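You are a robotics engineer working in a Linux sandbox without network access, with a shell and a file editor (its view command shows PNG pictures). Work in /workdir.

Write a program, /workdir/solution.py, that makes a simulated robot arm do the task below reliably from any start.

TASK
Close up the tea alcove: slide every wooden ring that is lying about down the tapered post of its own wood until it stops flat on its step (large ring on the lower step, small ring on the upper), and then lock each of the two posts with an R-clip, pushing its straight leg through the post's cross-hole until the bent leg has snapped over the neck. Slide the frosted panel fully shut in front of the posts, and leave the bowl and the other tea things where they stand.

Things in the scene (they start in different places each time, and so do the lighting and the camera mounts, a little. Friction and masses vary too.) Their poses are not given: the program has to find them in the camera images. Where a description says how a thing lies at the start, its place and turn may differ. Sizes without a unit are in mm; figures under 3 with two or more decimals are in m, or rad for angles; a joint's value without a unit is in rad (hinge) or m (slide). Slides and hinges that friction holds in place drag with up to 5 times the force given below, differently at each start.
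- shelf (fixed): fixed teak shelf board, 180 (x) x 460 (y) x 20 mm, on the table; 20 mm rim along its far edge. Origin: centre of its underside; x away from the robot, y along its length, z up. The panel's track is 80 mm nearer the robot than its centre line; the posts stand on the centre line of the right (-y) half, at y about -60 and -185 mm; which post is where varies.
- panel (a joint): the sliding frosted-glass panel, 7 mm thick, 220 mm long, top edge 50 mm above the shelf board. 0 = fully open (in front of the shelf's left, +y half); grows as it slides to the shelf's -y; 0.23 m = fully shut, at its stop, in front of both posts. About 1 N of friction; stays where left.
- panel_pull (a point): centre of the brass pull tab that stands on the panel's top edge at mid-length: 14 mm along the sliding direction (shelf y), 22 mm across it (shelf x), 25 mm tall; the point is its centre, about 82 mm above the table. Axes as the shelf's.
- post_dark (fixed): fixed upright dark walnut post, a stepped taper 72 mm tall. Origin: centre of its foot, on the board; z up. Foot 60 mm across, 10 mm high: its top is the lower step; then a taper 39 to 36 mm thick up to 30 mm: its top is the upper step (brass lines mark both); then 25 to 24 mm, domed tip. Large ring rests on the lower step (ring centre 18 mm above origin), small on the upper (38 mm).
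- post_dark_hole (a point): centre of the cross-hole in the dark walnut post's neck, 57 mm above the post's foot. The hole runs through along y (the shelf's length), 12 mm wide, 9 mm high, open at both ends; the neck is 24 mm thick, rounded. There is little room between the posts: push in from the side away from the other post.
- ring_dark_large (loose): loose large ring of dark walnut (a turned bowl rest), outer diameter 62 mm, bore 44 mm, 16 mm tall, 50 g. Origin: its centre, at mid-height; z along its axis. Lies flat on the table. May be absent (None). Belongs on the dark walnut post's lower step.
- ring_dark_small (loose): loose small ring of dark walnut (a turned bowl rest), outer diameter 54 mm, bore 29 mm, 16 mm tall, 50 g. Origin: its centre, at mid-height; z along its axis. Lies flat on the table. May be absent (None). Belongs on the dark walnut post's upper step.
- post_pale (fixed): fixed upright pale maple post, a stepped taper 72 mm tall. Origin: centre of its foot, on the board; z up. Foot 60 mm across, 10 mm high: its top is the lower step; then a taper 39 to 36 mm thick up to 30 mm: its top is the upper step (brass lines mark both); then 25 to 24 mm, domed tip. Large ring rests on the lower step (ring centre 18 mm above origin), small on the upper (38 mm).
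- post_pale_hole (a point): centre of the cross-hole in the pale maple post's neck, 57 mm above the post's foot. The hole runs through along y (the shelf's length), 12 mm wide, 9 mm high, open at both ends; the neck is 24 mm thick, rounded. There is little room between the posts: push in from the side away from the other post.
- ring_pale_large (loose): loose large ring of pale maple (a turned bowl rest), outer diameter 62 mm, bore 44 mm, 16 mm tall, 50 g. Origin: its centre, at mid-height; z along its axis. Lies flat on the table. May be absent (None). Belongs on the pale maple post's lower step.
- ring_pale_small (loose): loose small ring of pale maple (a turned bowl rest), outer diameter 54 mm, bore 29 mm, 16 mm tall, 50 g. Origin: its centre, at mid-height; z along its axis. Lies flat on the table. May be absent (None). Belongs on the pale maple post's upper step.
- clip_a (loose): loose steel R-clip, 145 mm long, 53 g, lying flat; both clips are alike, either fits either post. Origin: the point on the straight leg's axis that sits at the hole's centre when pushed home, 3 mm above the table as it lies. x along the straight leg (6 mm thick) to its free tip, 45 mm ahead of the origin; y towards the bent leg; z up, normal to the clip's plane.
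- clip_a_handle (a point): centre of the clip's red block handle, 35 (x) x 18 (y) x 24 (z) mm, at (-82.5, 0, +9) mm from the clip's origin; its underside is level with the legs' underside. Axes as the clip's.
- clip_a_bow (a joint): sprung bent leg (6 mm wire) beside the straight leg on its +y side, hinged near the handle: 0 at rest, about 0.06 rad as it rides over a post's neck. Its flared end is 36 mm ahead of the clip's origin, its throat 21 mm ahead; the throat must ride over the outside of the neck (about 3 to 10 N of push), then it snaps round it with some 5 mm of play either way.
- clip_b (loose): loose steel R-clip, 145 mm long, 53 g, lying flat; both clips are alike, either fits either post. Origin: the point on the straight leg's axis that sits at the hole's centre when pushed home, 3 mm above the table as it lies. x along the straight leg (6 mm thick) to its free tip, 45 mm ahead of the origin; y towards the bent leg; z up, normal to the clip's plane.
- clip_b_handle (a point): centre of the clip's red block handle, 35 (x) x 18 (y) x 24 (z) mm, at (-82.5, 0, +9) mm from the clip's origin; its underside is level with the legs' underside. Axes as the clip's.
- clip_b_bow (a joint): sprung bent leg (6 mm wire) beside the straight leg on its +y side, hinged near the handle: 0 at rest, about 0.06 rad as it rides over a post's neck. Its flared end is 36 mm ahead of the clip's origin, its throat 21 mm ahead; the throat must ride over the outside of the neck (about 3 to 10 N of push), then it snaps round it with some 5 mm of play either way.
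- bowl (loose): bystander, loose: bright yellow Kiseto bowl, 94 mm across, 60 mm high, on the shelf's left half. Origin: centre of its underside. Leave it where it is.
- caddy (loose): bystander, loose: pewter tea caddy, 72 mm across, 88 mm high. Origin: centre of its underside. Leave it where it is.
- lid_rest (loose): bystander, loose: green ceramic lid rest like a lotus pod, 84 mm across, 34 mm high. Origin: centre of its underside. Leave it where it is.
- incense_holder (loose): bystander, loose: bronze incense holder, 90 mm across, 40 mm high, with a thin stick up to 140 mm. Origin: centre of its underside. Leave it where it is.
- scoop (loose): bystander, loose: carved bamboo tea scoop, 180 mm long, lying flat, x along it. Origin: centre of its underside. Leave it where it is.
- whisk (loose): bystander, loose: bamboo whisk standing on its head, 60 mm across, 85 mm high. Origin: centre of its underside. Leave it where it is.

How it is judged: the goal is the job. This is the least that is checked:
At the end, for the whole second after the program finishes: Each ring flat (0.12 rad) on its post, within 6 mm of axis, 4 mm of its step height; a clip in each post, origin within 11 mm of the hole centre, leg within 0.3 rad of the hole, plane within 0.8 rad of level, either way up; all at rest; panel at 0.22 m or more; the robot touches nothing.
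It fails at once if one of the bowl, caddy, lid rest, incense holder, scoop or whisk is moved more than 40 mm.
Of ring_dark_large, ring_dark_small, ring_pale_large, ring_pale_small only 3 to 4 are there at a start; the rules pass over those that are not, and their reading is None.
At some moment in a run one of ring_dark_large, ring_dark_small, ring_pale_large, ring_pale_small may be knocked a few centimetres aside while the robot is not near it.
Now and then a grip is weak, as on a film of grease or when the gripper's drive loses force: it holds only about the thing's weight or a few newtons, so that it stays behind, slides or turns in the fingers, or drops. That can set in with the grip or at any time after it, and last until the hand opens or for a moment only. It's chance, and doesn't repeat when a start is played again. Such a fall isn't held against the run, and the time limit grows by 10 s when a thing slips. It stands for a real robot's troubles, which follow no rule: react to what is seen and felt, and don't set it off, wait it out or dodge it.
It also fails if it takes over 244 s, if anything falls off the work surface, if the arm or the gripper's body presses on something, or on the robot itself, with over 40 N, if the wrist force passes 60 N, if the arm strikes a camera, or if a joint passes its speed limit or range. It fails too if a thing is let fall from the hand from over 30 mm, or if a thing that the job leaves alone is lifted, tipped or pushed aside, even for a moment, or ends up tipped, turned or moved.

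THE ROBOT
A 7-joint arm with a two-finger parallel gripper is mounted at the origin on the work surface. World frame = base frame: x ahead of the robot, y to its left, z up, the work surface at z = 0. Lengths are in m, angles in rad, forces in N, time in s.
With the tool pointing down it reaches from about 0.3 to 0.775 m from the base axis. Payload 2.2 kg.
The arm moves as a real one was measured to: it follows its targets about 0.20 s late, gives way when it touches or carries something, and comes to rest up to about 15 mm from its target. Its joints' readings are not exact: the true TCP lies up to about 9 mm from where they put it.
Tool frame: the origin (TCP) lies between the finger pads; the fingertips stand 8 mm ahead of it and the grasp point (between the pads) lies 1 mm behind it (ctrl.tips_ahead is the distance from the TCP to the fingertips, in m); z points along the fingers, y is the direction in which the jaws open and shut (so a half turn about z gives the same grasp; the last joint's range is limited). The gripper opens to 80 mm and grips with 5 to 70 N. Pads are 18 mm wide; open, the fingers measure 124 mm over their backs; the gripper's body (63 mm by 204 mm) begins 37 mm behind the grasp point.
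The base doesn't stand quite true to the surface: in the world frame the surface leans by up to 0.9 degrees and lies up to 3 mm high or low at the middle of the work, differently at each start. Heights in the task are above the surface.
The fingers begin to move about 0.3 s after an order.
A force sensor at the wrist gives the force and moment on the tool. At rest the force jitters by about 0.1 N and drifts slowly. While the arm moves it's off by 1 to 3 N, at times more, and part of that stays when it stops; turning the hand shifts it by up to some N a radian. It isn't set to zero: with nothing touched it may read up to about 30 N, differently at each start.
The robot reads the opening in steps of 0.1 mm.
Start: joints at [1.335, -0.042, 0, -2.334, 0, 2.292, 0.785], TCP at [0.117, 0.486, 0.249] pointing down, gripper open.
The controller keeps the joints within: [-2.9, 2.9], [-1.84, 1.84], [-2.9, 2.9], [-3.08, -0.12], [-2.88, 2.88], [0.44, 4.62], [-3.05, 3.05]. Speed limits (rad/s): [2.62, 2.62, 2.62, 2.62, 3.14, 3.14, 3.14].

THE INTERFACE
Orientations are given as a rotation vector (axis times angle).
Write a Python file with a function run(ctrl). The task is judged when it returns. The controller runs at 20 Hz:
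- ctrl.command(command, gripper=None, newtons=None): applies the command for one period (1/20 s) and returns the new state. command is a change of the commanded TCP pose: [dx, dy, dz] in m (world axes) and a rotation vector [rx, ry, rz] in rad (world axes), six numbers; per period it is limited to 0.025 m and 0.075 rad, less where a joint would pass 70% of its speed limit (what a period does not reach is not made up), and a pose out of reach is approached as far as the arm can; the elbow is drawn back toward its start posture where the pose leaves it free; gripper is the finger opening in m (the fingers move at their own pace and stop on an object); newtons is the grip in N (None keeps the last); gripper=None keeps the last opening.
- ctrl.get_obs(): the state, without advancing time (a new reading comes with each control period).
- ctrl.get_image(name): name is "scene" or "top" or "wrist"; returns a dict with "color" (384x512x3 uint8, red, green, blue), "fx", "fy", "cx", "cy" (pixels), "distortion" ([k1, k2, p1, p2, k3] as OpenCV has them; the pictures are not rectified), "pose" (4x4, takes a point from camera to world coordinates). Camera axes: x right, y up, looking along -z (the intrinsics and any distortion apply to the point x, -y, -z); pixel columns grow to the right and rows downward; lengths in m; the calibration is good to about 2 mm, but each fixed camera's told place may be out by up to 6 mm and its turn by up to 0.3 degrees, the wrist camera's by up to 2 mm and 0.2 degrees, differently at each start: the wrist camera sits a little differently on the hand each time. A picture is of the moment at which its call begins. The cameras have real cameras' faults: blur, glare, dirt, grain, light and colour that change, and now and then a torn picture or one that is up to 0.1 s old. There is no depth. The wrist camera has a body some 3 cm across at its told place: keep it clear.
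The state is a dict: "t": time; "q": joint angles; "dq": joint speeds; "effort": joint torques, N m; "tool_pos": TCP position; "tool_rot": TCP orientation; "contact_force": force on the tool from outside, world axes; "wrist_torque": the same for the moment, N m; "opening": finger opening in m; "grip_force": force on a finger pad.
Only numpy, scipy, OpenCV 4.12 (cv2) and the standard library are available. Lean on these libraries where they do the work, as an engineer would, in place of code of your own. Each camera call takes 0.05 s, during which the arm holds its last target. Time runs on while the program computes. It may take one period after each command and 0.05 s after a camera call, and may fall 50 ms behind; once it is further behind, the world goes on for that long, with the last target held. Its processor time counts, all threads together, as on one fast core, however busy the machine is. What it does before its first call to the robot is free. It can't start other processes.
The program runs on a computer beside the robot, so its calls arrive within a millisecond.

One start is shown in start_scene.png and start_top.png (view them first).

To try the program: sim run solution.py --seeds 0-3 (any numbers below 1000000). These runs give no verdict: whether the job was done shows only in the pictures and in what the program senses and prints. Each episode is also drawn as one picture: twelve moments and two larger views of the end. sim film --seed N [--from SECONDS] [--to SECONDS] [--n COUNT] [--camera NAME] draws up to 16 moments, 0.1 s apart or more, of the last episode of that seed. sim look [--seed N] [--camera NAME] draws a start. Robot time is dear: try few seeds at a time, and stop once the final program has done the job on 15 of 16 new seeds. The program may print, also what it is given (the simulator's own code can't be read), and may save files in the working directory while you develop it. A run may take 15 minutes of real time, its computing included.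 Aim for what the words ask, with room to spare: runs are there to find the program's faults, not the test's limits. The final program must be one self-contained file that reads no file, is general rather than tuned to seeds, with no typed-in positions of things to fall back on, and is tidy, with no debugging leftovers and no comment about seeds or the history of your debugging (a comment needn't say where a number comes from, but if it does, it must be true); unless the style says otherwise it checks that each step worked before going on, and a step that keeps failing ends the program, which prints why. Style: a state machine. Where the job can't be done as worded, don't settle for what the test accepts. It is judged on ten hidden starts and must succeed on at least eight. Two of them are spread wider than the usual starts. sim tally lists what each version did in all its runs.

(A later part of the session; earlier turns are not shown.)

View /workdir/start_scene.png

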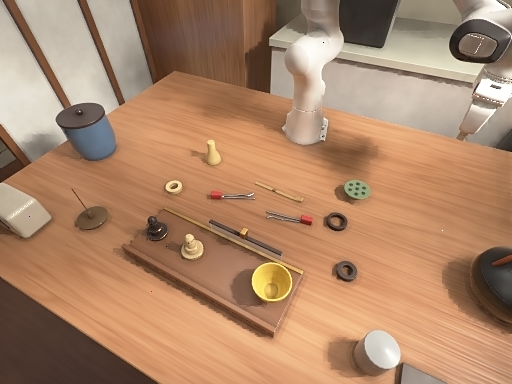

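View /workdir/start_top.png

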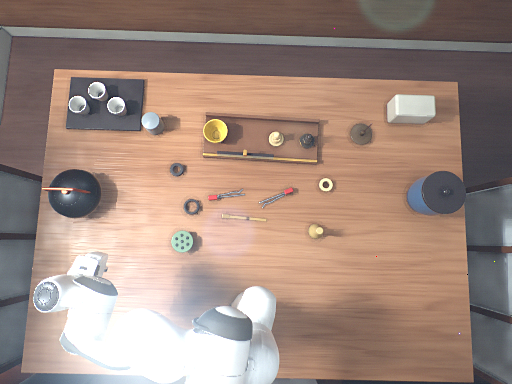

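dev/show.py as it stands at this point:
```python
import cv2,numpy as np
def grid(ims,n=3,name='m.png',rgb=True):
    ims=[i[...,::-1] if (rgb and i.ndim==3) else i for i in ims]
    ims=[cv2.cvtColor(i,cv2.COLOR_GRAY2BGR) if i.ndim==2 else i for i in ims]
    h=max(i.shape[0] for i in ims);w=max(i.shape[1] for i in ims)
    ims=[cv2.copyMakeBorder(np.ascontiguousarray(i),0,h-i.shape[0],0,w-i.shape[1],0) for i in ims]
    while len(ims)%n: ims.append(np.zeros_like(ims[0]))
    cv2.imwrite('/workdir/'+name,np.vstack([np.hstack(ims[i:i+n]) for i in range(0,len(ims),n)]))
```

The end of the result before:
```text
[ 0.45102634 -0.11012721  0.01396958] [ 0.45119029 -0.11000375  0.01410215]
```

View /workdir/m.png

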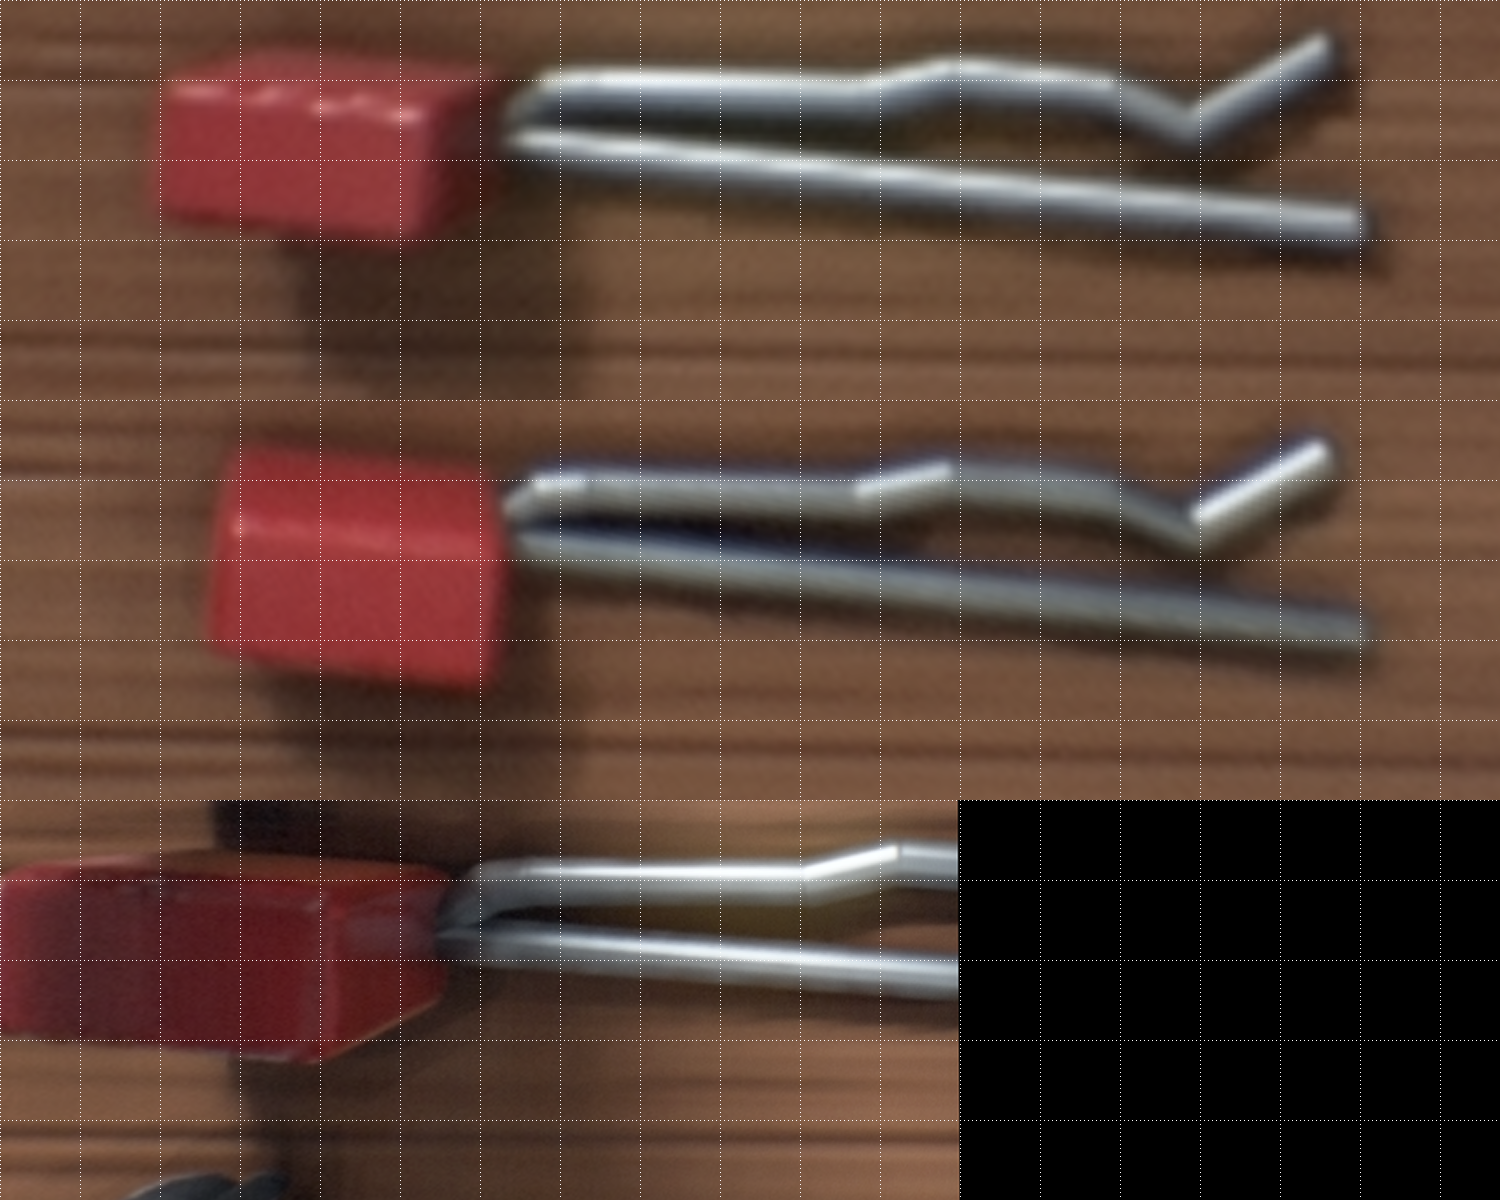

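```bash
cd /workdir/dev; cat > p0_head.py <<'E'
"""Close up the tea alcove: rings on their posts, an R-clip through each post, panel shut.

The job is a state machine (class Job).  It stands on three parts: Arm follows paths and
feels for contact, View and the shape classes find things in pictures, and Obstacles tells
how much room the hand has.  Lengths are in m, angles in rad, forces in N.
"""
from dataclasses import dataclass
from itertools import combinations, product

import cv2
import numpy as np
from scipy import ndimage
from scipy.optimize import least_squares
from scipy.spatial.transform import Rotation

cv2.setNumThreads(1)

# Sizes from the task description.  Post heights count from the post's foot.
BOARD_TOP = .020
TRACK_X = -.080
POSTS_MIDDLE_Y = -.1225
POST_SPACING = .125
POST_TOP = .072
HOLE_HEIGHT = .057
PULL_OPEN_Y = .115
PULL_TOP = .0945
PANEL_TRAVEL = .230
RING_HEIGHT = .016
RING_RADII = {"large": (.022, .031), "small": (.0145, .027)}
RING_STEP = {"large": .010, "small": .030}
LEG_RADIUS = .003
LEG_TIP = .045
HANDLE_CENTRE = np.array([-.0825, 0, .009])
HANDLE_SIZE = np.array([.035, .018, .024])
STICK_TOP = .140
TIPS_AHEAD = .008
BODY_BEHIND = .038

UP = np.array([0., 0., 1.])


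# ------------------------------------------------------------------ poses
# A pose is (x, y, z, yaw, pitch, roll).  The hand's frame is the tool frame turned over,
# so that its z is up and all three angles are zero with the fingers pointing down.

def pose_of(position, yaw=0., pitch=0., roll=0.):
    return np.array([*position, yaw, pitch, roll], float)


def turn(pose):
    return Rotation.from_euler("ZYX", pose[..., 3:]).as_matrix()


def place(pose, points):
    """Points given in the frame of pose, in the frame that pose is given in."""
    return np.asarray(points) @ turn(pose).T + pose[:3]


def local(pose, points):
    return (np.asarray(points) - pose[:3]) @ turn(pose)


def compose(a, b):
    return pose_of(place(a, b[:3]), *Rotation.from_matrix(turn(a) @ turn(b)).as_euler("ZYX"))


def invert(pose):
    return pose_of(local(pose, np.zeros(3)), *Rotation.from_matrix(turn(pose).T).as_euler("ZYX"))


def shifted(pose, by):
    return pose + pose_of(by)


def at_height(pose, z):
    return shifted(pose, UP * (z - pose[2]))


def wrap(angle):
    return (angle + np.pi) % (2 * np.pi) - np.pi


def unit(vectors):
    return vectors / (np.linalg.norm(vectors, axis=-1, keepdims=True) + 1e-12)


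def limit(vector, size):
    return vector * min(1, size / (np.linalg.norm(vector) + 1e-12))


def apart(a, b):
    """Horizontal distance."""
    return np.hypot(a[0] - b[0], a[1] - b[1])


def line(a, b, spacing):
    a, b = np.array(a, float), np.array(b, float)
    return np.linspace(a, b, 2 + int(np.linalg.norm((b - a)[:3]) / spacing))


def circle(count):
    angles = np.arange(count) * 2 * np.pi / count
    return np.c_[np.cos(angles), np.sin(angles), np.zeros(count)]


E
cat > p1_vision.py <<'E'
# ------------------------------------------------------------------ pictures

class View:
    """Some frames of one camera merged into an undistorted picture.

    Its channels are log brightness and redness (log red/green).  Redness hardly changes in
    shadow; the clip handles have more of it than the table, everything else has less.
    """
    FINGER_ROW = 280

    def __init__(self, ctrl, name, frames=3):
        shots = [ctrl.get_image(name) for _ in range(frames)]
        shot = shots[frames // 2]
        colours = [s["color"] for s in shots]
        if frames == 3:                  # the median drops a torn or stale frame
            a, b, c = colours
            colours = [np.maximum(np.minimum(a, b), np.minimum(np.maximum(a, b), c))]
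        self.name = name
        self.matrix = np.array([[shot["fx"], 0, shot["cx"]], [0, shot["fy"], shot["cy"]], [0, 0, 1]])
        self.colour = cv2.undistort(colours[0], self.matrix, np.array(shot["distortion"], float))
        pose = np.array(shot["pose"])
        self.eye = pose[:3, 3]
        self.lens = self.matrix @ np.diag([1, -1, -1]) @ pose[:3, :3].T
        logs = np.log(cv2.GaussianBlur(self.colour.astype(np.float32), (0, 0), .8) + 8)
        self.channels = np.dstack([logs[..., 1], 3 * (logs[..., 0] - logs[..., 1])])
        self.slopes = np.dstack([cv2.Sobel(self.channels, -1, *d, scale=1 / 8) for d in ((1, 0), (0, 1))])
        self.grain = max(.008, 2 * np.median(np.linalg.norm(self.slopes[::4, ::4], axis=2)))
        self.valid = np.zeros(self.colour.shape[:2], np.uint8)
        self.valid[5:self.FINGER_ROW if name == "wrist" else -5, 5:-5] = 1

    def project(self, points):
        rays = (points - self.eye) @ self.lens.T
        return rays[..., :2] / np.maximum(rays[..., 2:], 1e-3)

    def ground(self, pixel, z):
        ray = np.linalg.solve(self.lens, [*pixel, 1])
        return self.eye + ray * (z - self.eye[2]) / ray[2]

    def sample(self, image, pixels):
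        rows = pixels.reshape(-1, pixels.shape[-2], 2).astype(np.float32)
        return cv2.remap(image, rows, None, cv2.INTER_LINEAR).reshape(pixels.shape[:-1] + image.shape[2:])

    def mask(self, points, value=0):
        """Set the validity of the part of the picture that these points span."""
        hull = cv2.convexHull(self.project(points).clip(-4000, 4000).astype(np.int32))
        cv2.fillConvexPoly(self.valid, hull, value)

    def on_plane(self, image, z):
        """The image drawn on the table grid as if all of it lay at height z."""
        cells = np.c_[[0, CELL, 0], [CELL, 0, 0], np.r_[GRID_ORIGIN, z] - self.eye]
        return cv2.warpPerspective(image, self.lens @ cells, GRID_SHAPE[::-1],
                                   flags=cv2.INTER_LINEAR | cv2.WARP_INVERSE_MAP)

    def standout(self):
        """Brightness and redness relative to the wood round about."""
        small = cv2.resize(self.channels, None, fx=.125, fy=.125, interpolation=cv2.INTER_AREA)
        size = 19 if self.name == "wrist" else 9
        wood = cv2.resize(ndimage.median_filter(small, (size, size, 1)), self.valid.shape[::-1])
        excess = self.channels - wood
        return excess[..., 0], excess[..., 1] / np.maximum(wood[..., 1], .5)


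# Shapes give their outline as seen from an eye: points, tangents and outward directions,
# and for each point whether the inside is redder (1), less red (-1) or just different (0).

class Turned:
    """A stack of turned parts, each (bore radius, bottom radius, top radius, bottom z, top z)."""

    def __init__(self, *parts, hidden_by=()):
        self.parts = np.array(parts + hidden_by)
        rims = set()
        for bore, bottom, top, z0, z1 in parts:
            rims |= {(bottom, z0), (top, z1)} | ({(bore, z0), (bore, z1)} if bore else set())
        radial = circle(40)
        self.points = np.vstack([radial * r + UP * z for r, z in sorted(rims)])
        self.outward = np.tile(radial, (len(rims), 1))

    def outline(self, eye):
        along = self.points[:, None] + unit(eye - self.points)[:, None] * np.geomspace(.002, .09, 14)[:, None]
        r, z = np.hypot(along[..., 0], along[..., 1]), along[..., 2]
        seen = np.ones(len(r), bool)
        for bore, bottom, top, z0, z1 in self.parts:
            outer = bottom + (top - bottom) * (z - z0) / (z1 - z0)
            seen &= ~((z > z0) & (z < z1) & (r > bore - 2e-4) & (r < outer + 2e-4)).any(1)
        return self.points[seen], np.cross(UP, self.outward[seen]), self.outward[seen], np.zeros(seen.sum())


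def box_outline(centre, size, eye, redness):
    """The silhouette edges of a box."""
    edges = []
    axes, half = np.eye(3), np.asarray(size) / 2
    for k, si, sj in product(range(3), (-1, 1), (-1, 1)):
        a, b = si * axes[(k + 1) % 3], sj * axes[(k + 2) % 3]
        middle = centre + (a + b) * (half - .0004)
        if (a @ (eye - middle) > 0) != (b @ (eye - middle) > 0):
            reach = axes[k] * (half - .003)
            edges += [(p, axes[k], a + b, redness) for p in line(middle - reach, middle + reach, .003)]
    return [np.array(column) for column in zip(*edges)]


class Clip:
    BOW = [(-.060, .0065), (-.020, .0095), (-.009, .0137), (.001, .014), (.011, .0134), (.021, .009), (.036, .021)]

    def __init__(self):
        wires = [((-.056, 0), (LEG_TIP - LEG_RADIUS, 0)), *zip(self.BOW, self.BOW[1:])]
        pieces = [line((*a, 0), (*b, 0), .004) for a, b in wires]
        self.axis = np.vstack([(p[1:] + p[:-1]) / 2 for p in pieces])
        self.along = np.vstack([unit(np.diff(p, axis=0)) for p in pieces])
        self.corners = HANDLE_CENTRE + np.array(list(product((-.5, .5), repeat=3))) * HANDLE_SIZE
        self.body = np.vstack([self.axis, self.corners, [[LEG_TIP, 0, 0]]])

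    def outline(self, eye):
        parts = [box_outline(HANDLE_CENTRE, HANDLE_SIZE, eye, 1)]
        across = unit(np.cross(self.along, eye - self.axis))
        for side in (across, -across):
            points = self.axis + LEG_RADIUS * side
            inner = (side[:, 1] > 0) == (self.axis[:, 1] == 0)
            keep = ~inner | (self.axis[:, 0] > -.025)          # the legs merge near the hinge
            parts.append([points[keep], self.along[keep], side[keep], -np.ones(keep.sum())])
        ahead, left = np.eye(3)[:2]
        parts.append([[ahead * LEG_TIP] * 3, [left] * 3, [ahead] * 3, [-1] * 3])
        return [np.concatenate(column) for column in zip(*parts)]


def ring_part(size, z=0.):
    bore, outer = RING_RADII[size]
    return bore, outer, outer, z, z + RING_HEIGHT


POST_PARTS = ((0, .030, .030, 0, .010), (0, .0195, .018, .010, .030),
              (0, .0125, .012, .030, .0615), (0, .012, .005, .0615, POST_TOP))
RING = {size: Turned(ring_part(size)) for size in RING_RADII}          # origin: centre of the underside
CLIP = Clip()


def post_with(sizes):
    return Turned(*POST_PARTS, *[ring_part(size, RING_STEP[size]) for size in sizes])


def drawn(view, outline, poses):
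    """Where an outline lies in the picture at each pose: pixels and outward unit normals."""
    points, tangents, outward, _ = outline
    turns = turn(poses).swapaxes(-1, -2)
    pixels, ahead, outside = (view.project(p @ turns + poses[..., None, :3])
                              for p in (points, points + 1e-4 * tangents, points + 1e-4 * outward))
    normals = unit(ahead - pixels)[..., ::-1] * [1, -1]
    return pixels, normals * np.sign(np.sum(normals * (outside - pixels), -1, keepdims=True))


def edge_strength(slopes, normals, redness):
    across = slopes[..., :2] * normals[..., :1] + slopes[..., 2:] * normals[..., 1:]
    return np.where(redness == 0, np.linalg.norm(across, axis=-1), -redness * across[..., 1])


def support(view, shape, poses):
    """How well the picture's edges bear out the shape at each pose: about 0 by chance, 1 at best."""
    poses = np.atleast_2d(poses)
    outline = shape.outline(local(poses[len(poses) // 2], view.eye))
    pixels, normals = drawn(view, outline, poses)
    slopes, seen = view.sample(view.slopes, pixels), view.sample(view.valid, pixels)
    across = edge_strength(slopes, normals, outline[3])
    along = edge_strength(slopes, normals[..., ::-1] * [1, -1], outline[3])
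    votes = (across * abs(across) - along ** 2) / (across ** 2 + along ** 2 + view.grain ** 2)
    return (votes * seen).sum(1) / np.maximum(seen.sum(1), .4 * seen.shape[1])


def best_pose(view, shape, poses):
    poses = np.array(poses)
    return poses[np.argmax(support(view, shape, poses))]


def around(pose, **offsets):
    """All poses that differ from this one by the given offsets of x, y, z, yaw, pitch, roll."""
    axes = [offsets.get(name, [0.]) for name in ("x", "y", "z", "yaw", "pitch", "roll")]
    return pose + np.stack(np.meshgrid(*axes, indexing="ij"), -1).reshape(-1, 6)


def spread(half, step):
    return np.arange(-round(half / step), round(half / step) + 1) * step


def fit(view, shape, start, sigma, reaches=(5, 3, 2)):
    """Pull a shape on to the picture's edges; sigma says how far each pose value may stray.

    Returns the pose and its support.
    """
    sigma = np.array(sigma, float)
    free = np.diag(sigma)[sigma > 0]
    x = np.zeros(len(free))
    for reach in reaches:
        pose = start + x @ free
        outline = shape.outline(local(pose, view.eye))
        pixels, normals = drawn(view, outline, pose)
        steps = spread(reach + 1, .25)
        probes = pixels[:, None] + normals[:, None] * steps[:, None]
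        strength = edge_strength(view.sample(view.slopes, probes), normals[:, None], outline[3][:, None])
        peaks = (strength[:, 1:-1] >= strength[:, :-2]) & (strength[:, 1:-1] > strength[:, 2:])
        merit = peaks * strength[:, 1:-1] * np.exp(-(steps[1:-1] / reach) ** 2)
        good = (merit.max(1) > view.grain / 2) & view.sample(view.valid, probes).all(1)
        if good.sum() < 12:
            return pose, 0.
        points, normals = outline[0][good], normals[good]
        edges = pixels[good] + normals * steps[1 + merit.argmax(1)][good, None]
        weights = np.sqrt(np.minimum(merit.max(1)[good] / (4 * view.grain), 1))

        def residuals(x):
            misses = np.sum((view.project(place(start + x @ free, points)) - edges) * normals, 1)
            return np.r_[weights * np.arcsinh(misses / .4) * .4, x]

        x = least_squares(residuals, x, method="lm", xtol=1e-3, ftol=1e-3).x
    pose = start + x @ free
    return pose, support(view, shape, pose)[0]


# ------------------------------------------------------------------ the table as a grid

CELL = .0025
GRID_ORIGIN = np.array([.10, -.75])
GRID_SHAPE = (320, 600)
GRID_XY = GRID_ORIGIN + CELL * np.moveaxis(np.indices(GRID_SHAPE), 0, -1)
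REACH = np.linalg.norm(GRID_XY, axis=2)
WORKSPACE = (REACH > .25) & (REACH < .83)


def cells_near(position, radius):
    return np.linalg.norm(GRID_XY - position[:2], axis=2) < radius


def cells_in(frame, x_range, y_range):
    x, y = np.moveaxis((GRID_XY - frame[:2]) @ turn(frame)[:2, :2], -1, 0)
    return (x > x_range[0]) & (x < x_range[1]) & (y > y_range[0]) & (y < y_range[1])


def circle_scores(view, z, radii):
    """For each radius, how strongly edges at height z run round each grid cell, and where that is known."""
    plan = view.on_plane(view.channels, z)
    known = cv2.erode(view.on_plane(view.valid, z), np.ones((3, 3), np.uint8)).astype(np.float32)
    dx, dy = (cv2.Sobel(plan, -1, *d) for d in ((0, 1), (1, 0)))
    xx, yy, xy = (p[..., 0] + p[..., 1] for p in (dx * dx, dy * dy, dx * dy))
    scale = known / (xx + yy + 6 * np.median((xx + yy)[known > 0]) + 1e-6)
    scores = []
    for radius in radii:
        u, v = np.meshgrid(*[spread(radius + 2 * CELL, CELL)] * 2, indexing="ij")
        band = np.exp(-((np.hypot(u, v) - radius) / (.7 * CELL)) ** 2)
        band, angle = band / band.sum(), 2 * np.arctan2(v, u)
        scores.append(cv2.filter2D((xx - yy) * scale, -1, band * np.cos(angle))
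                      + cv2.filter2D(2 * xy * scale, -1, band * np.sin(angle)))
    return scores, cv2.blur(known, (int(2 * max(radii) / CELL),) * 2)


def circle_map(views, z, radii):
    """Evidence of concentric circles at height z, merged over views that disagree by some mm."""
    total, weight = 0, .3
    for view in views:
        scores, known = circle_scores(view, z, radii)
        score = (np.mean(scores, 0) + np.min(scores, 0)) / 2
        slack, trust = (3, 2) if view.name == "wrist" else (7, 1)
        total = total + trust * known * cv2.blur(cv2.dilate(score, np.ones((slack, slack), np.uint8)), (3, 3))
        weight = weight + trust * known ** 2
    return total / weight


def peaks_of(score, allowed, count):
    """The highest local maxima of a grid map, as (score, xy)."""
    score, found = score * allowed, []
    for _ in range(count):
        cell = np.unravel_index(score.argmax(), GRID_SHAPE)
        found.append((score[cell], GRID_XY[cell]))
        score[tuple(slice(max(0, i - 16), i + 17) for i in cell)] = 0
    return found


E
cat > t1.py <<'E'
import pickle,time;from show import *
exec(open('p0_head.py').read()+open('p1_vision.py').read())
np.set_printoptions(precision=3,suppress=True,linewidth=170)
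class Fake:
    def __init__(s,l):s.l=list(l)
    def get_image(s,n):return s.l.pop(0)
K={0:25186,5:25396,8:27205,9:25702,11:25435,13:25894,20:27119,22:25087}
def load(s):
    D=pickle.load(open(f'data/survey_{K[s]}.pkl','rb'))
    return [View(Fake(D[n]),n) for n in('top','scene')]+[View(Fake(w),'wrist') for w in D['wrist']]
def overlay(v,shape,pose,z=3,half=80):
    o=shape.outline(local(pose,v.eye));px,n=drawn(v,o,pose);im=cv2.resize(v.colour,None,fx=z,fy=z,interpolation=cv2.INTER_CUBIC)
    for p in px: cv2.circle(im,tuple(np.round((p+.5)*z-.5).clip(-9999,9999).astype(int).tolist()),1,(0,255,0),-1)
    c=(px.mean(0)*z).clip(0,[512*z,384*z]).astype(int);h=half*z;im=cv2.copyMakeBorder(im,h,h,h,h,0)
    return im[c[1]:c[1]+2*h,c[0]:c[0]+2*h]
if __name__=='__main__':
  O=[]
  for s in K:
    V=load(s);t=time.process_time();print('seed',s,[round(v.grain,3) for v in V])
    for nm,z,r in [('L',.016,(.022,.031)),('S',.016,(.0145,.027)),('P',.03,(.030,)),('I',.006,(.045,)),('B',.08,(.047,))]:
        m=circle_map(V[:5],z,r);print(nm,' '.join(f'{a:.2f}{b}' for a,b in peaks_of(m,WORKSPACE,6)))
    print(time.process_time()-t)
    P=[p for a,p in peaks_of(circle_map(V[:5],.03,(.03,)),WORKSPACE&(GRID_XY[...,0]>.58)&(abs(GRID_XY[...,1]+.12)<.18),2)]
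    sh=post_with([])
    for p in P:
        for i,v in enumerate(V[3:7]):
            t=time.process_time()
            b=best_pose(v,sh,around(pose_of([*p,.02]),x=spread(.012,.0015),y=spread(.012,.0015),z=spread(.006,.006)))
            f,q=fit(v,sh,b,[.005,.005,.008,0,0,0])
            if q>.25:print('  post',i,f[:3]*1e3,round(q,2),round(time.process_time()-t,3))
            if i==3:O.append(overlay(v,sh,f,3,64))
  grid(O,4)
E
export OMP_NUM_THREADS=1 OPENBLAS_NUM_THREADS=1; python3 t1.py
```

View /workdir/m.png

```text
seed 0 [np.float32(0.047), np.float32(0.063), np.float32(0.031), np.float32(0.032), np.float32(0.032), np.float32(0.03), np.float32(0.032), np.float32(0.029)]
L 0.70[ 0.495 -0.18 ] 0.59[0.48  0.495] 0.56[0.473 0.347] 0.40[ 0.688 -0.16 ] 0.39[ 0.287 -0.307] 0.37[ 0.7   -0.027]
S 0.73[0.485 0.5  ] 0.66[0.473 0.353] 0.50[ 0.498 -0.18 ] 0.31[0.488 0.005] 0.31[ 0.695 -0.152] 0.30[ 0.287 -0.3  ]
P 0.74[0.485 0.495] 0.72[ 0.703 -0.03 ] 0.66[0.475 0.35 ] 0.61[ 0.498 -0.172] 0.59[ 0.69  -0.157] 0.54[ 0.295 -0.3  ]
I 0.59[ 0.738 -0.367] 0.50[0.297 0.292] 0.48[0.68  0.393] 0.39[0.255 0.292] 0.36[0.762 0.24 ] 0.34[ 0.445 -0.657]
B 0.67[0.733 0.21 ] 0.50[0.318 0.28 ] 0.43[0.657 0.375] 0.33[0.392 0.71 ] 0.29[ 0.72  -0.345] 0.27[0.392 0.66 ]
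0.7413918850000001
  post 0 [699.874 -27.962  36.291] 0.43 0.069
  post 1 [699.944 -35.554  20.695] 0.71 0.057
  post 3 [699.036 -31.078  28.384] 0.47 0.053
  post 0 [ 694.593 -160.553   15.961] 0.59 0.055
  post 1 [ 686.874 -159.009   19.017] 0.54 0.055
  post 2 [ 690.779 -159.363   17.866] 0.62 0.055
  post 3 [ 691.076 -160.306   21.033] 0.8 0.056
seed 5 [np.float32(0.036), np.float32(0.053), np.float32(0.043), np.float32(0.035), np.float32(0.033), np.float32(0.03), np.float32(0.033), np.float32(0.038)]
L 0.76[0.557 0.365] 0.63[0.448 0.265] 0.58[ 0.547 -0.405] 0.49[0.693 0.022] 0.45[ 0.33  -0.215] 0.44[0.4   0.695]
S 0.72[ 0.55  -0.405] 0.65[0.453 0.268] 0.63[0.552 0.363] 0.49[0.412 0.698] 0.38[0.695 0.027] 0.31[ 0.503 -0.198]
P 0.79[0.557 0.365] 0.68[0.695 0.027] 0.59[ 0.69  -0.098] 0.58[0.45 0.27] 0.51[ 0.547 -0.402] 0.48[ 0.328 -0.213]
I 0.67[0.253 0.243] 0.50[ 0.703 -0.44 ] 0.37[ 0.703 -0.112] 0.35[0.407 0.683] 0.35[ 0.455 -0.657] 0.33[0.738 0.3  ]
B 0.74[0.708 0.28 ] 0.37[0.388 0.643] 0.36[0.302 0.235] 0.36[ 0.68 -0.42] 0.36[0.703 0.397] 0.31[0.43  0.645]
0.7852277619999999
  post 0 [698.796  26.653  12.261] 0.59 0.055
  post 0 [690.261 -95.264  29.849] 0.58 0.054
  post 1 [ 689.94  -102.324   13.025] 0.51 0.055
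  post 2 [687.596 -98.276  19.435] 0.69 0.056
  post 3 [686.579 -95.001  24.106] 0.59 0.053
seed 8 [np.float32(0.079), np.float32(0.032), np.float32(0.025), np.float32(0.027), np.float32(0.024), np.float32(0.024), np.float32(0.025), np.float32(0.027)]
L 0.84[ 0.505 -0.238] 0.74[0.49  0.397] 0.61[0.57  0.288] 0.47[ 0.703 -0.193] 0.41[ 0.698 -0.065] 0.37[0.287 0.298]
S 0.83[0.575 0.288] 0.57[ 0.51  -0.238] 0.57[0.493 0.395] 0.34[ 0.708 -0.198] 0.34[ 0.438 -0.017] 0.32[0.688 0.177]
P 0.75[0.49  0.395] 0.69[ 0.695 -0.065] 0.68[ 0.508 -0.23 ] 0.63[ 0.7  -0.19] 0.57[0.57  0.292] 0.46[0.323 0.292]
I 0.81[0.297 0.288] 0.62[ 0.695 -0.412] 0.39[0.498 0.387] 0.38[ 0.453 -0.66 ] 0.36[ 0.498 -0.25 ] 0.34[0.703 0.198]
B 0.76[0.688 0.177] 0.36[0.35 0.28] 0.35[0.71  0.397] 0.35[0.46  0.643] 0.33[0.395 0.645] 0.31[ 0.67  -0.393]
0.7575126110000006
  post 0 [694.486 -62.996  25.425] 0.55 0.058
  post 1 [688.721 -75.286  26.763] 0.65 0.057
  post 2 [695.559 -78.532  12.327] 0.29 0.06
  post 3 [691.483 -65.018  20.866] 0.61 0.057
  post 0 [ 702.019 -195.946   15.211] 0.55 0.057
  post 1 [ 693.939 -194.806   19.865] 0.56 0.06
  post 2 [ 697.793 -193.267   15.874] 0.66 0.057
  post 3 [ 695.802 -191.862   18.013] 0.39 0.056
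seed 9 [np.float32(0.154), np.float32(0.035), np.float32(0.032), np.float32(0.029), np.float32(0.026), np.float32(0.023), np.float32(0.025), np.float32(0.028)]
L 0.68[ 0.612 -0.315] 0.61[0.598 0.4  ] 0.61[ 0.552 -0.242] 0.56[0.47 0.31] 0.36[ 0.275 -0.258] 0.36[ 0.698 -0.14 ]
S 0.67[0.473 0.312] 0.62[0.6   0.405] 0.46[ 0.55  -0.247] 0.44[ 0.61 -0.31] 0.31[0.475 0.103] 0.30[ 0.282 -0.253]
P 0.70[ 0.695 -0.007] 0.64[0.595 0.395] 0.56[ 0.552 -0.242] 0.55[0.475 0.312] 0.54[ 0.61  -0.315] 0.50[ 0.7   -0.135]
I 0.48[0.255 0.243] 0.39[ 0.662 -0.45 ] 0.37[ 0.542 -0.247] 0.35[ 0.603 -0.32 ] 0.35[ 0.453 -0.66 ] 0.30[ 0.715 -0.147]
B 0.66[0.685 0.24 ] 0.38[0.323 0.243] 0.33[0.733 0.39 ] 0.30[0.458 0.64 ] 0.29[0.38 0.66] 0.26[ 0.64  -0.427]
0.7968139860000001
  post 0 [694.939  -8.586  28.416] 0.56 0.056
  post 1 [691.649 -18.907  14.224] 0.32 0.054
  post 3 [692.712  -8.726  21.148] 0.64 0.055
  post 0 [ 698.942 -133.261   28.935] 0.5 0.059
  post 1 [ 698.335 -141.573   12.72 ] 0.47 0.058
  post 2 [ 697.408 -135.157   19.74 ] 0.65 0.059
  post 3 [ 699.298 -137.212   15.973] 0.66 0.055
seed 11 [np.float32(0.036), np.float32(0.035), np.float32(0.032), np.float32(0.033), np.float32(0.031), np.float32(0.029), np.float32(0.028), np.float32(0.028)]
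L 0.70[ 0.478 -0.312] 0.62[0.425 0.258] 0.60[ 0.383 -0.32 ] 0.45[ 0.68  -0.185] 0.39[ 0.693 -0.057] 0.38[ 0.255 -0.253]
S 0.75[ 0.385 -0.32 ] 0.58[0.43  0.262] 0.51[ 0.475 -0.307] 0.34[ 0.68 -0.18] 0.34[0.723 0.185] 0.30[ 0.258 -0.245]
P 0.65[ 0.478 -0.312] 0.61[ 0.388 -0.31 ] 0.59[0.432 0.262] 0.58[ 0.688 -0.055] 0.57[ 0.675 -0.182] 0.44[0.302 0.24 ]
I 0.59[ 0.71  -0.375] 0.58[0.275 0.248] 0.40[ 0.465 -0.32 ] 0.38[ 0.448 -0.662] 0.37[0.742 0.2  ] 0.31[ 0.693 -0.195]
B 0.66[0.718 0.182] 0.37[0.328 0.24 ] 0.31[0.375 0.65 ] 0.30[0.445 0.637] 0.28[ 0.74  -0.292] 0.28[0.742 0.367]
0.7476161179999998
  post 0 [688.436 -54.252  32.291] 0.52 0.057
  post 1 [686.631 -65.714  20.039] 0.56 0.055
  post 3 [688.94  -56.885  21.504] 0.58 0.054
  post 0 [ 678.011 -178.831   27.103] 0.59 0.054
  post 1 [ 672.798 -190.532   27.236] 0.63 0.058
  post 2 [ 678.037 -183.334   21.016] 0.62 0.057
  post 3 [ 679.097 -184.659   15.568] 0.62 0.049
seed 13 [np.float32(0.161), np.float32(0.033), np.float32(0.035), np.float32(0.033), np.float32(0.028), np.float32(0.027), np.float32(0.028), np.float32(0.03)]
L 0.73[0.603 0.365] 0.58[ 0.55  -0.375] 0.55[ 0.438 -0.357] 0.45[ 0.657 -0.035] 0.38[ 0.652 -0.165] 0.36[ 0.323 -0.27 ]
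S 0.67[ 0.552 -0.375] 0.61[0.598 0.363] 0.57[ 0.432 -0.36 ] 0.31[0.517 0.025] 0.29[ 0.652 -0.05 ] 0.27[ 0.5   -0.242]
P 0.76[0.6   0.365] 0.65[ 0.657 -0.035] 0.57[ 0.65 -0.16] 0.51[ 0.552 -0.37 ] 0.48[ 0.44  -0.355] 0.46[ 0.328 -0.268]
I 0.53[0.292 0.272] 0.48[ 0.715 -0.395] 0.40[0.25 0.27] 0.36[ 0.453 -0.66 ] 0.33[0.59 0.37] 0.31[ 0.667 -0.17 ]
B 0.69[0.667 0.208] 0.41[0.328 0.262] 0.38[0.718 0.395] 0.27[0.453 0.643] 0.26[0.385 0.66 ] 0.26[ 0.67  -0.032]
0.8074121100000005
  post 0 [658.758 -38.952  15.692] 0.62 0.054
  post 1 [655.325 -43.436  20.208] 0.77 0.059
  post 3 [654.851 -36.172  20.141] 0.7 0.048
  post 0 [ 651.179 -159.421   30.714] 0.62 0.054
  post 1 [ 649.705 -167.869   19.549] 0.62 0.057
  post 2 [ 649.729 -162.364   23.656] 0.58 0.052
  post 3 [ 649.77  -160.63    22.017] 0.79 0.057
seed 20 [np.float32(0.085), np.float32(0.036), np.float32(0.034), np.float32(0.034), np.float32(0.033), np.float32(0.031), np.float32(0.031), np.float32(0.028)]
L 0.87[ 0.425 -0.17 ] 0.70[0.498 0.475] 0.69[ 0.46  -0.492] 0.61[0.417 0.35 ] 0.46[ 0.642 -0.165] 0.41[ 0.645 -0.29 ]
S 0.80[ 0.458 -0.497] 0.76[0.417 0.355] 0.58[ 0.432 -0.17 ] 0.57[0.5   0.472] 0.35[0.453 0.162] 0.34[ 0.495 -0.088]
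P 0.83[ 0.642 -0.29 ] 0.76[ 0.427 -0.172] 0.71[ 0.463 -0.487] 0.68[0.5  0.47] 0.64[ 0.645 -0.165] 0.59[0.417 0.35 ]
I 0.82[0.275 0.302] 0.58[ 0.64 -0.42] 0.52[0.65  0.393] 0.42[ 0.415 -0.18 ] 0.38[ 0.445 -0.665] 0.35[0.405 0.677]
B 0.81[0.65  0.083] 0.36[0.455 0.643] 0.35[0.325 0.302] 0.33[0.627 0.375] 0.31[0.38  0.655] 0.27[ 0.445 -0.637]
0.7670046450000001
  post 0 [ 645.744 -286.792   26.167] 0.25 0.051
  post 1 [ 640.085 -289.588   31.753] 0.54 0.054
  post 2 [ 641.713 -287.692   27.032] 0.71 0.054
  post 0 [ 648.065 -165.801   14.622] 0.61 0.055
  post 1 [ 643.085 -162.32    19.774] 0.59 0.055
  post 2 [ 642.8   -161.662   17.752] 0.68 0.051
  post 3 [ 642.963 -162.991   24.155] 0.78 0.054
seed 22 [np.float32(0.051), np.float32(0.037), np.float32(0.038), np.float32(0.039), np.float32(0.037), np.float32(0.033), np.float32(0.033), np.float32(0.038)]
L 0.70[ 0.598 -0.325] 0.66[0.397 0.243] 0.65[ 0.365 -0.34 ] 0.51[0.385 0.71 ] 0.44[ 0.705 -0.032] 0.36[ 0.71  -0.157]
S 0.81[ 0.363 -0.335] 0.66[0.39 0.24] 0.47[ 0.598 -0.333] 0.41[0.385 0.713] 0.34[ 0.71  -0.027] 0.31[0.275 0.328]
P 0.77[ 0.37  -0.328] 0.68[ 0.705 -0.03 ] 0.66[0.397 0.24 ] 0.61[ 0.595 -0.325] 0.61[ 0.708 -0.157] 0.54[0.383 0.705]
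I 0.65[0.28 0.31] 0.56[ 0.68  -0.443] 0.46[0.672 0.38 ] 0.43[0.395 0.705] 0.40[ 0.443 -0.66 ] 0.38[0.735 0.233]
B 0.75[0.708 0.213] 0.46[0.383 0.68 ] 0.33[0.31 0.3 ] 0.33[0.652 0.365] 0.31[ 0.665 -0.422] 0.30[0.458 0.645]
0.7659749439999999
  post 0 [710.381 -31.92   14.694] 0.62 0.055
  post 1 [703.385 -38.868  13.627] 0.76 0.055
  post 3 [705.535 -31.614  16.868] 0.62 0.053
  post 0 [ 708.821 -154.41    28.864] 0.53 0.056
  post 1 [ 706.317 -161.7     15.356] 0.65 0.051
  post 2 [ 706.705 -159.047   19.902] 0.56 0.049
  post 3 [ 706.554 -156.86    22.189] 0.64 0.05
```

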